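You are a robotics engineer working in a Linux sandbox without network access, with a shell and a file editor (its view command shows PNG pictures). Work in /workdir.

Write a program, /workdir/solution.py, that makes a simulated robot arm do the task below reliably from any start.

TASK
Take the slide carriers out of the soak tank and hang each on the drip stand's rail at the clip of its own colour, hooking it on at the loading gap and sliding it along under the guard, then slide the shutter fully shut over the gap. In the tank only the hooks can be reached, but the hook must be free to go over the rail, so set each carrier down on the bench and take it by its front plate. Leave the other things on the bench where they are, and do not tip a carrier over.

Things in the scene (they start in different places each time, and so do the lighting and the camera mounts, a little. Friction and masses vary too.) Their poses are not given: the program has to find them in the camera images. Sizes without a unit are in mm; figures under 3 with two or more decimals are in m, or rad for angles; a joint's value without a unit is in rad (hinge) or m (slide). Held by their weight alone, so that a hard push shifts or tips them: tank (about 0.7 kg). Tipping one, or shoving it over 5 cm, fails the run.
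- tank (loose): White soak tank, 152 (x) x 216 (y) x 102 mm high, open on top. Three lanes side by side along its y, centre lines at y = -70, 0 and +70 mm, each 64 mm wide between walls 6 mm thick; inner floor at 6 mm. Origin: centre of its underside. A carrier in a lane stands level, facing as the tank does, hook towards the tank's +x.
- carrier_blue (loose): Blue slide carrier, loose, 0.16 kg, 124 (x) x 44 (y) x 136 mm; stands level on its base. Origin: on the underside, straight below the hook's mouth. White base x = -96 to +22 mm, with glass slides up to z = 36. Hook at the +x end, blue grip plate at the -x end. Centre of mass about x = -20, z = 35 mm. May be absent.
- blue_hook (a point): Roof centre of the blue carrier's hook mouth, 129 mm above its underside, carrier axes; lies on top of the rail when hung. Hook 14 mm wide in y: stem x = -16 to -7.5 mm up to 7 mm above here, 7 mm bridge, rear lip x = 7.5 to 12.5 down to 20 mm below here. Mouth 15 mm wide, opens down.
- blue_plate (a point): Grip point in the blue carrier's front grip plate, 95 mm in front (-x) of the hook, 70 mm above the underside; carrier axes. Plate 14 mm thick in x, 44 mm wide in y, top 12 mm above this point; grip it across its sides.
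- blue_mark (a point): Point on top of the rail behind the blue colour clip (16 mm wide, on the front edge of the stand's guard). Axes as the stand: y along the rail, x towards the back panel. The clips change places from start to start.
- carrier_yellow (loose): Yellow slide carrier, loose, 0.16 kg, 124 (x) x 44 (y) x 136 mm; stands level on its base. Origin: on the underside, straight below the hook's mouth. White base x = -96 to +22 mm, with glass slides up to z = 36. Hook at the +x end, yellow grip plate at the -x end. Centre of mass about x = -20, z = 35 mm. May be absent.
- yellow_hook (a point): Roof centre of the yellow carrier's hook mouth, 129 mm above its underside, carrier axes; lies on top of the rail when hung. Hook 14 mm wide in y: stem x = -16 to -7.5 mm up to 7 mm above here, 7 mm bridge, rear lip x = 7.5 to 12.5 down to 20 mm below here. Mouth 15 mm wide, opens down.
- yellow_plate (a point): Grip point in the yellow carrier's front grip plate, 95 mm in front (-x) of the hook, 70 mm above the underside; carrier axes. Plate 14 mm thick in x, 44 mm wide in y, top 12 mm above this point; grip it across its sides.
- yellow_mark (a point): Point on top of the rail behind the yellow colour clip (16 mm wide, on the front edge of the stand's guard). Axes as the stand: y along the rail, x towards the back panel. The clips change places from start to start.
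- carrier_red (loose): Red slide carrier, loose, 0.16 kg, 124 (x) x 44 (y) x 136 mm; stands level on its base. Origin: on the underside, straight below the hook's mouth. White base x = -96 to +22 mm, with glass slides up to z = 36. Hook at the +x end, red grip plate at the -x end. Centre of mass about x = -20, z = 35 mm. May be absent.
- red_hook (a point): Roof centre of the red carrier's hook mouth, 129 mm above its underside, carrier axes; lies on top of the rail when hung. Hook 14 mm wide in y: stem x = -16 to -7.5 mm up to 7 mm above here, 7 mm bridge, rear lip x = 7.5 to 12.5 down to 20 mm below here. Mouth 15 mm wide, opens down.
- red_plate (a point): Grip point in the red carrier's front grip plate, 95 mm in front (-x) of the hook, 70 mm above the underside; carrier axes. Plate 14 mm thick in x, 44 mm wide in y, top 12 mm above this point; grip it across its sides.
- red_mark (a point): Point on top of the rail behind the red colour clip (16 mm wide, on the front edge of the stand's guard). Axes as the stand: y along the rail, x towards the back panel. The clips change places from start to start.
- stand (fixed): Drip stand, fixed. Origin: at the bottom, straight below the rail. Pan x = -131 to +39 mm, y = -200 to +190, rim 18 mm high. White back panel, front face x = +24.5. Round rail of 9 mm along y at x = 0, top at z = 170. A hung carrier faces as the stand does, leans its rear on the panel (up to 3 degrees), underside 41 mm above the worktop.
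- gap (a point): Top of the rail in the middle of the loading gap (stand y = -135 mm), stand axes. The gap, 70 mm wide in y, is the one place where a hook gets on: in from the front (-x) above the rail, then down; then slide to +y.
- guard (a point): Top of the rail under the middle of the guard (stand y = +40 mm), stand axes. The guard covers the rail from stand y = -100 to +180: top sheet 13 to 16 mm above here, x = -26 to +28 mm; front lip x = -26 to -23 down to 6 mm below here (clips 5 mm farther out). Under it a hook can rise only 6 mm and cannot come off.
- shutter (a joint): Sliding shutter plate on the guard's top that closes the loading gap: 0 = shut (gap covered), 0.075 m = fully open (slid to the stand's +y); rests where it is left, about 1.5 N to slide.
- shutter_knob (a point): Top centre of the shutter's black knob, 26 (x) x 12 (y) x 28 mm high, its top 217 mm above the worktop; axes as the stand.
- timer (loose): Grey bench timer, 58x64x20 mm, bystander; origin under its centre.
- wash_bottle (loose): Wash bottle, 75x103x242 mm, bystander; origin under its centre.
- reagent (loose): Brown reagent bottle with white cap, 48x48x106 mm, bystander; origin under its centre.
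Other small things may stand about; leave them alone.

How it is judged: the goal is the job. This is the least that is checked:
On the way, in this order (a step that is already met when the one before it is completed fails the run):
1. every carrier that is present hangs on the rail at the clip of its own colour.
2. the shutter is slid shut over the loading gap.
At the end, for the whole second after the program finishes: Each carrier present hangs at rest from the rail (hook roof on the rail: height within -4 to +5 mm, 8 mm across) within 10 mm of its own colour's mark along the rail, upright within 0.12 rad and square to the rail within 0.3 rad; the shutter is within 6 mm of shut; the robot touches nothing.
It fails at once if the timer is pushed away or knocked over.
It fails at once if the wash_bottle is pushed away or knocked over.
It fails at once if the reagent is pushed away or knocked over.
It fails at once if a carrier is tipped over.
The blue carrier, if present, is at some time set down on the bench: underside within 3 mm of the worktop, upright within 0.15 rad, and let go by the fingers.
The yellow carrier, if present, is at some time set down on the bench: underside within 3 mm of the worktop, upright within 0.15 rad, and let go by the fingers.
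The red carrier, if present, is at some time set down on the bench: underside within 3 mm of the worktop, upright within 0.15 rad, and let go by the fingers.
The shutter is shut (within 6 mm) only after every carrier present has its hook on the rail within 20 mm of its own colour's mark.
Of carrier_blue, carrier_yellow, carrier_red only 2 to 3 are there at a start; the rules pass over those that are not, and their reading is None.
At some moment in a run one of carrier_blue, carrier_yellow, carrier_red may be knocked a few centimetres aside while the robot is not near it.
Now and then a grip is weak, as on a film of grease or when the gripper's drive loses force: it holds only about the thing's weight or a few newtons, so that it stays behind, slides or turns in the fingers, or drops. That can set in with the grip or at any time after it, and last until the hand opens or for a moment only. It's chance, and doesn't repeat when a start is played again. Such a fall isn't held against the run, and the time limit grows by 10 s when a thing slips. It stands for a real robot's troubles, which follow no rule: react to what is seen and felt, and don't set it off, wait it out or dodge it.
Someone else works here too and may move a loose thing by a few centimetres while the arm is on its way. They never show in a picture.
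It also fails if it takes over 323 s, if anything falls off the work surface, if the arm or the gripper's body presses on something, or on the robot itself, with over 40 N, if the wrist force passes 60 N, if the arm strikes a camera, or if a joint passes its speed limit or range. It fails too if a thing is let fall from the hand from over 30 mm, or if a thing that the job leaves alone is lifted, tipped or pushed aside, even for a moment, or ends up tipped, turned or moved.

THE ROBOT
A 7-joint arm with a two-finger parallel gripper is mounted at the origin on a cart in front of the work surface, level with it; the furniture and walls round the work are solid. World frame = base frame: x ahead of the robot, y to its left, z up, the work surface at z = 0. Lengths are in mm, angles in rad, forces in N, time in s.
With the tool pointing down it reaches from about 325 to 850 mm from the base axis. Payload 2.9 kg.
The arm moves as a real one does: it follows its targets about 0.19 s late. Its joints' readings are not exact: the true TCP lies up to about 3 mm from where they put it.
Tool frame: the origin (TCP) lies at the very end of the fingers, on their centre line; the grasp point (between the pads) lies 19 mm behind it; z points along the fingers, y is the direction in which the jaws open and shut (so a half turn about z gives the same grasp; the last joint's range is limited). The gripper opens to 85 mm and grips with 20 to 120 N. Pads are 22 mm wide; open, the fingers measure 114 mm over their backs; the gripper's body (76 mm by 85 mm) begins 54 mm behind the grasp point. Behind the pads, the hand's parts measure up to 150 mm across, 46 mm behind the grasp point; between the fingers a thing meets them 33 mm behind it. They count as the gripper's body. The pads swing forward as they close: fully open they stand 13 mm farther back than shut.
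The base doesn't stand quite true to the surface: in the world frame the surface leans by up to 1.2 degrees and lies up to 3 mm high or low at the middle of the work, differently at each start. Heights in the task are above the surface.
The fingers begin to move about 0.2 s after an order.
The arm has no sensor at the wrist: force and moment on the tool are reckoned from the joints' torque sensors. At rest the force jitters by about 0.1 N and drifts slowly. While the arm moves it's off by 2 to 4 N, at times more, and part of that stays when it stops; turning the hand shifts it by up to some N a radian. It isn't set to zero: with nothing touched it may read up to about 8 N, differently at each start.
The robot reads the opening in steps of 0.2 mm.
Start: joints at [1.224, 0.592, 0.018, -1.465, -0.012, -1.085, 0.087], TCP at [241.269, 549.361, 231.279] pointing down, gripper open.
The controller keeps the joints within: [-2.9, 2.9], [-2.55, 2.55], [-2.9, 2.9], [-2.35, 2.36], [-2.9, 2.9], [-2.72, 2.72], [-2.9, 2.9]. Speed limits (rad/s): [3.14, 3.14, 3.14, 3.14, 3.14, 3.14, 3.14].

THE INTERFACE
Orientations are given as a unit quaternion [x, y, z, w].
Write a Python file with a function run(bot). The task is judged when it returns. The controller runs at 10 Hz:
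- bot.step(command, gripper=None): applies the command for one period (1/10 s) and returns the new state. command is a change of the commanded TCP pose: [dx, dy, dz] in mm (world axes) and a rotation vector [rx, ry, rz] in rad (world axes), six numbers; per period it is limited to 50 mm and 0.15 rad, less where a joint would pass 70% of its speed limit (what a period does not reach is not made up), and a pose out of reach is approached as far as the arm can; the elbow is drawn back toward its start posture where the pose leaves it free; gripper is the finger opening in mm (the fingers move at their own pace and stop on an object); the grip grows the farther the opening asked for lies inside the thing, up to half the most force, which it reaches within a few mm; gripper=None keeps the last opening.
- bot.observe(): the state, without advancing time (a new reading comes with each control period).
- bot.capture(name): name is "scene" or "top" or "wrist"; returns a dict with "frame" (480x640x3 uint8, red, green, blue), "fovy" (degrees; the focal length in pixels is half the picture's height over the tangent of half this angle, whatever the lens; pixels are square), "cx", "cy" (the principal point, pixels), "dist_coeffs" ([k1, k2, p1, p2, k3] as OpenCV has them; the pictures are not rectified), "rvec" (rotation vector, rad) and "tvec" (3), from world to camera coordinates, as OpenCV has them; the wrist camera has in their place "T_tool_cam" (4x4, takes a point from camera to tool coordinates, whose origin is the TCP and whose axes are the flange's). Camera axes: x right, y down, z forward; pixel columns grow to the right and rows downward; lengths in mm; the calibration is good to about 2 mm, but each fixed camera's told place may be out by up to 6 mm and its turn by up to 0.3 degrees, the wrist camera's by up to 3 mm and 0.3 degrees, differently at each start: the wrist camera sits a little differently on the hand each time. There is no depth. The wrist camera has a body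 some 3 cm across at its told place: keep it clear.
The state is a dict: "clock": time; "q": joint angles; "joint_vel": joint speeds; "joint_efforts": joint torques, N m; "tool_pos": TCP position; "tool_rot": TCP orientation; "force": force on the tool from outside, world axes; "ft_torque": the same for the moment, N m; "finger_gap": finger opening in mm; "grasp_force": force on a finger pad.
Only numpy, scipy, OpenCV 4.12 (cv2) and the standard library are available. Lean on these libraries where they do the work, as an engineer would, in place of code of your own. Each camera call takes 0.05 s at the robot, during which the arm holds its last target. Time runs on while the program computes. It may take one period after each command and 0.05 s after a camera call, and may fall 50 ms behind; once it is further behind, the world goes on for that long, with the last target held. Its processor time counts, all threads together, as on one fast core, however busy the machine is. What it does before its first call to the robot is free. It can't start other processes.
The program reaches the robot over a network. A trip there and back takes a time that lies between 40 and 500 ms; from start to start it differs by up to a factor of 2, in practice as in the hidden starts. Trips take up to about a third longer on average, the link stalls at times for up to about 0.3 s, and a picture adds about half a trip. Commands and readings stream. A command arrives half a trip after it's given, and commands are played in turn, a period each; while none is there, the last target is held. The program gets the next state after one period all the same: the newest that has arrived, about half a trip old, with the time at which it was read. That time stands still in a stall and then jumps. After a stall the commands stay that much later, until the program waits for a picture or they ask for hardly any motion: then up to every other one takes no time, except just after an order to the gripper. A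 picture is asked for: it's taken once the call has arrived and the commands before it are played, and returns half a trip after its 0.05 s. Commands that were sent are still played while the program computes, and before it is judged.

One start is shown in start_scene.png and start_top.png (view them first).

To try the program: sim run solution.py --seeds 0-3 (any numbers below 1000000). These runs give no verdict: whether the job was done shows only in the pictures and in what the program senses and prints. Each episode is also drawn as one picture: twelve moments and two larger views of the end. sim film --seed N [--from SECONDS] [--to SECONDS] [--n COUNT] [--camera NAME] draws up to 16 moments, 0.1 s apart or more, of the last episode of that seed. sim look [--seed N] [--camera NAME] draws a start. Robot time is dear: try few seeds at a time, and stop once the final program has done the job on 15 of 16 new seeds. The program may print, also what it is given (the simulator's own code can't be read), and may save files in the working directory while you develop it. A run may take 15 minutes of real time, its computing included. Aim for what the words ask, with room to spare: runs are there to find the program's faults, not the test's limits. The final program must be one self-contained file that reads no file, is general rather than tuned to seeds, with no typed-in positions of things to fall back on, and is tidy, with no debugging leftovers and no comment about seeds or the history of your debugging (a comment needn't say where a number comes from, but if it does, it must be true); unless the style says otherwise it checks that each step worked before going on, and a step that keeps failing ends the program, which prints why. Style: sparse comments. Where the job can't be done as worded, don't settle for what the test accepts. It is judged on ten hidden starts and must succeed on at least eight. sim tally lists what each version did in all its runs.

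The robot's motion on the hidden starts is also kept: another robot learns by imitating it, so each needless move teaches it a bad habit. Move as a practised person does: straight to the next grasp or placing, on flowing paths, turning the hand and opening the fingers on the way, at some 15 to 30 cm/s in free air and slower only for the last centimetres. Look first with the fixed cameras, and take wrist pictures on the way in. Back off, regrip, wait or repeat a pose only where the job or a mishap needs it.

View /workdir/start_scene.png

View /workdir/start_top.png

```bash
cd /workdir; ls -la; sim --help; sim run --help; sim look --help; sim film --help; nproc; python3 -V
```

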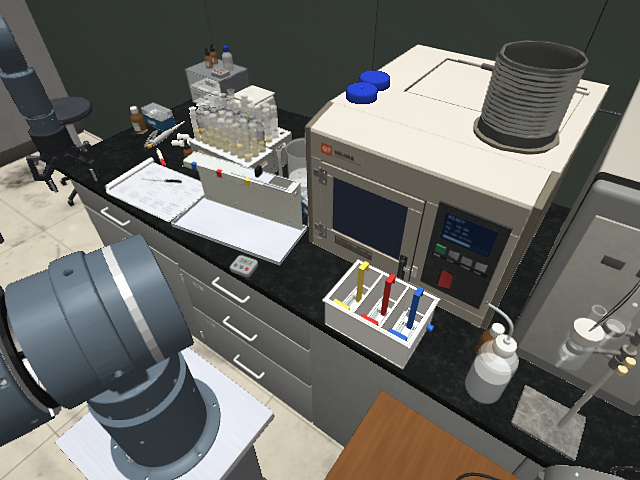

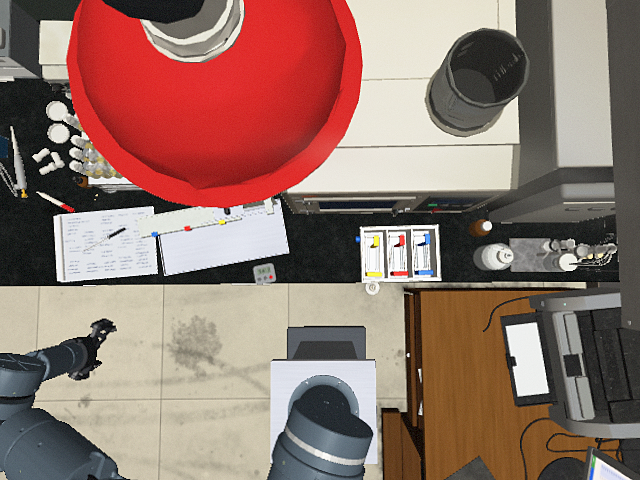

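```text
total 1032
drwxr-xr-x  3 agent agent   4096 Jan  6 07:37 .
drwxr-xr-x 23 root  root    4096 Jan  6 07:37 ..
drwxr-xr-x  2 agent agent   4096 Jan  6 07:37 pics
-rw-r--r--  1 agent agent 488682 Jan  1  1970 start_scene.png
-rw-r--r--  1 agent agent 550596 Jan  1  1970 start_top.png
usage: sim [-h] {run,look,film,tally} ...

positional arguments:
  {run,look,film,tally}

options:
  -h, --help            show this help message and exit
usage: sim run [-h] [--seeds SEEDS] [--film] program

positional arguments:
  program

options:
  -h, --help     show this help message and exit
  --seeds SEEDS
  --film
usage: sim look [-h] [--seed SEED] [--camera CAMERA]

options:
  -h, --help       show this help message and exit
  --seed SEED
  --camera CAMERA
usage: sim film [-h] [--seed SEED] [--from START] [--to STOP] [--n N]
                [--camera CAMERA]

options:
  -h, --help       show this help message and exit
  --seed SEED
  --from START
  --to STOP
  --n N
  --camera CAMERA
4
Python 3.13.15
```

```bash
cd /workdir; for s in 0 1 2 3; do sim look --seed $s; done; sim look --seed 0 --camera wrist; ls pics; sim tally
```

```text
picture: /workdir/pics/look_1.png
picture: /workdir/pics/look_2.png
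picture: /workdir/pics/look_3.png
picture: /workdir/pics/look_4.png
picture: /workdir/pics/look_5.png
look_1.png
look_2.png
look_3.png
look_4.png
look_5.png
no runs yet
```

View /workdir/pics/look_1.png

View /workdir/pics/look_2.png

View /workdir/pics/look_5.png

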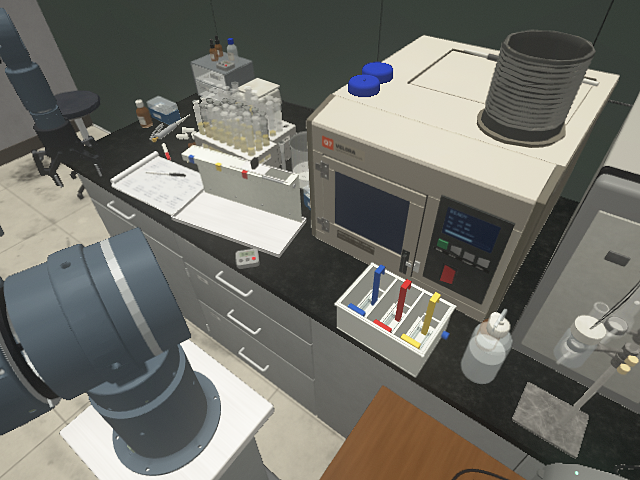

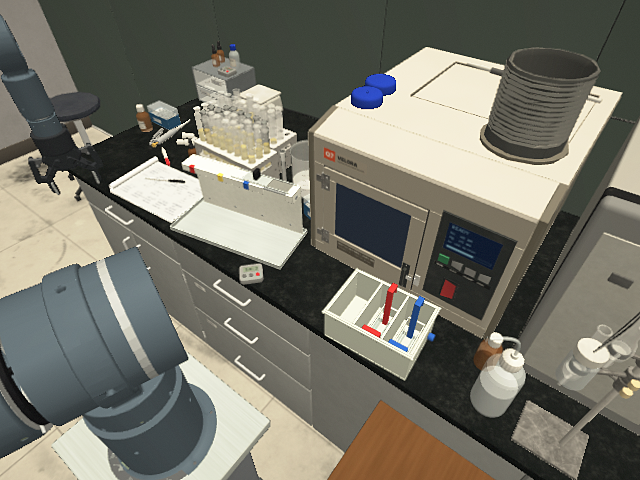

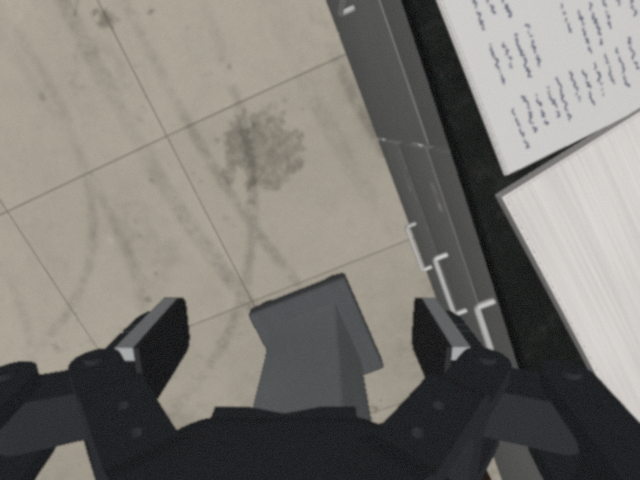

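```bash
cd /workdir; mkdir -p d; cat > probe0.py <<'E'
import numpy as np, pickle, cv2, os, glob
def run(bot):
    s=bot.observe(); print(s)
    out={'s':s}
    for n in ('scene','top','wrist'):
        c=bot.capture(n); out[n]=c
        print(n,{k:v for k,v in c.items() if k!='frame'}, bot.observe()['clock'])
    k=len(glob.glob('/workdir/d/start_*.pkl'))
    pickle.dump(out,open(f'/workdir/d/start_{k}.pkl','wb'))
E
sim run probe0.py --seeds 0-0; ls d
```

```text
seed 0: ran (1.79 s)
  peaks (forces smoothed over 0.04 s; joint_speed as a share of its limit): {'wrist_N': 0.31, 'joint_speed': 0.0}
  printed:
    {'clock': 0.0, 'q': array([ 1.22360905,  0.60202416,  0.02002682, -1.4646358 , -0.01049955,
           -1.08487369,  0.08720282]), 'joint_vel': array([-8.79369489e-03, -4.89640216e-03, -8.31850613e-03,  2.98153856e-03,
           -1.82193865e-03,  4.03071336e-04,  5.45272398e-05]), 'joint_efforts': array([  0.20801   , -85.41229963,  -7.31569023,  38.88928015,
            -1.50781642,  -1.17888312,  -0.10904981]), 'tool_pos': array([239.62467718, 548.78001741, 225.07780347]), 'tool_rot': array([ 0.83702562,  0.54714069, -0.00450831,  0.00220471]), 'force': array([ 2.09475285,  2.8223034 , -4.65056596]), 'ft_torque': array([ 0.34274975, -0.5384182 , -0.1734127 ]), 'grasp_force': 0.0, 'finger_gap': 85.44}
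    scene {'fovy': 60.05400005102177, 'cx': 321.3370219067746, 'cy': 239.31309608205683, 'dist_coeffs': array([0.03111391, 0.        , 0.        , 0.        , 0.        ]), 'rvec': array([ 2.1189174 , -1.08268472,  0.41516127]), 'tvec': array([-316.89216603,  376.16914141,  880.90739673])} 0.125
    top {'fovy': 53.62019439314107, 'cx': 319.3415132236304, 'cy': 236.0132039613063, 'dist_coeffs': array([0.04462622, 0.        , 0.        , 0.        , 0.        ]), 'rvec': array([ 2.17466116, -2.16974967,  0.08460399]), 'tvec': array([  -1.48832741,  534.25602032, 1416.65151412])} 0.2667
    wrist {'fovy': 65.5328378204893, 'cx': 322.31441285851474, 'cy': 236.131768384295, 'dist_coeffs': array([-0.02572956,  0.        ,  0.        ,  0.        ,  0.        ]), 'T_tool_cam': array([[ 7.39339333e-05, -9.65945997e-01, -2.58743746e-01,
             6.52351697e+01],
           [ 9.99999833e-01,  2.19667479e-04, -5.34324031e-04,
             9.55300366e+00],
           [ 5.72965745e-04, -2.58743663e-01,  9.65945852e-01,
            -1.43359761e+02],
           [ 0.00000000e+00,  0.00000000e+00,  0.00000000e+00,
             1.00000000e+00]])} 0.4583
1 run
start_0.pkl
```

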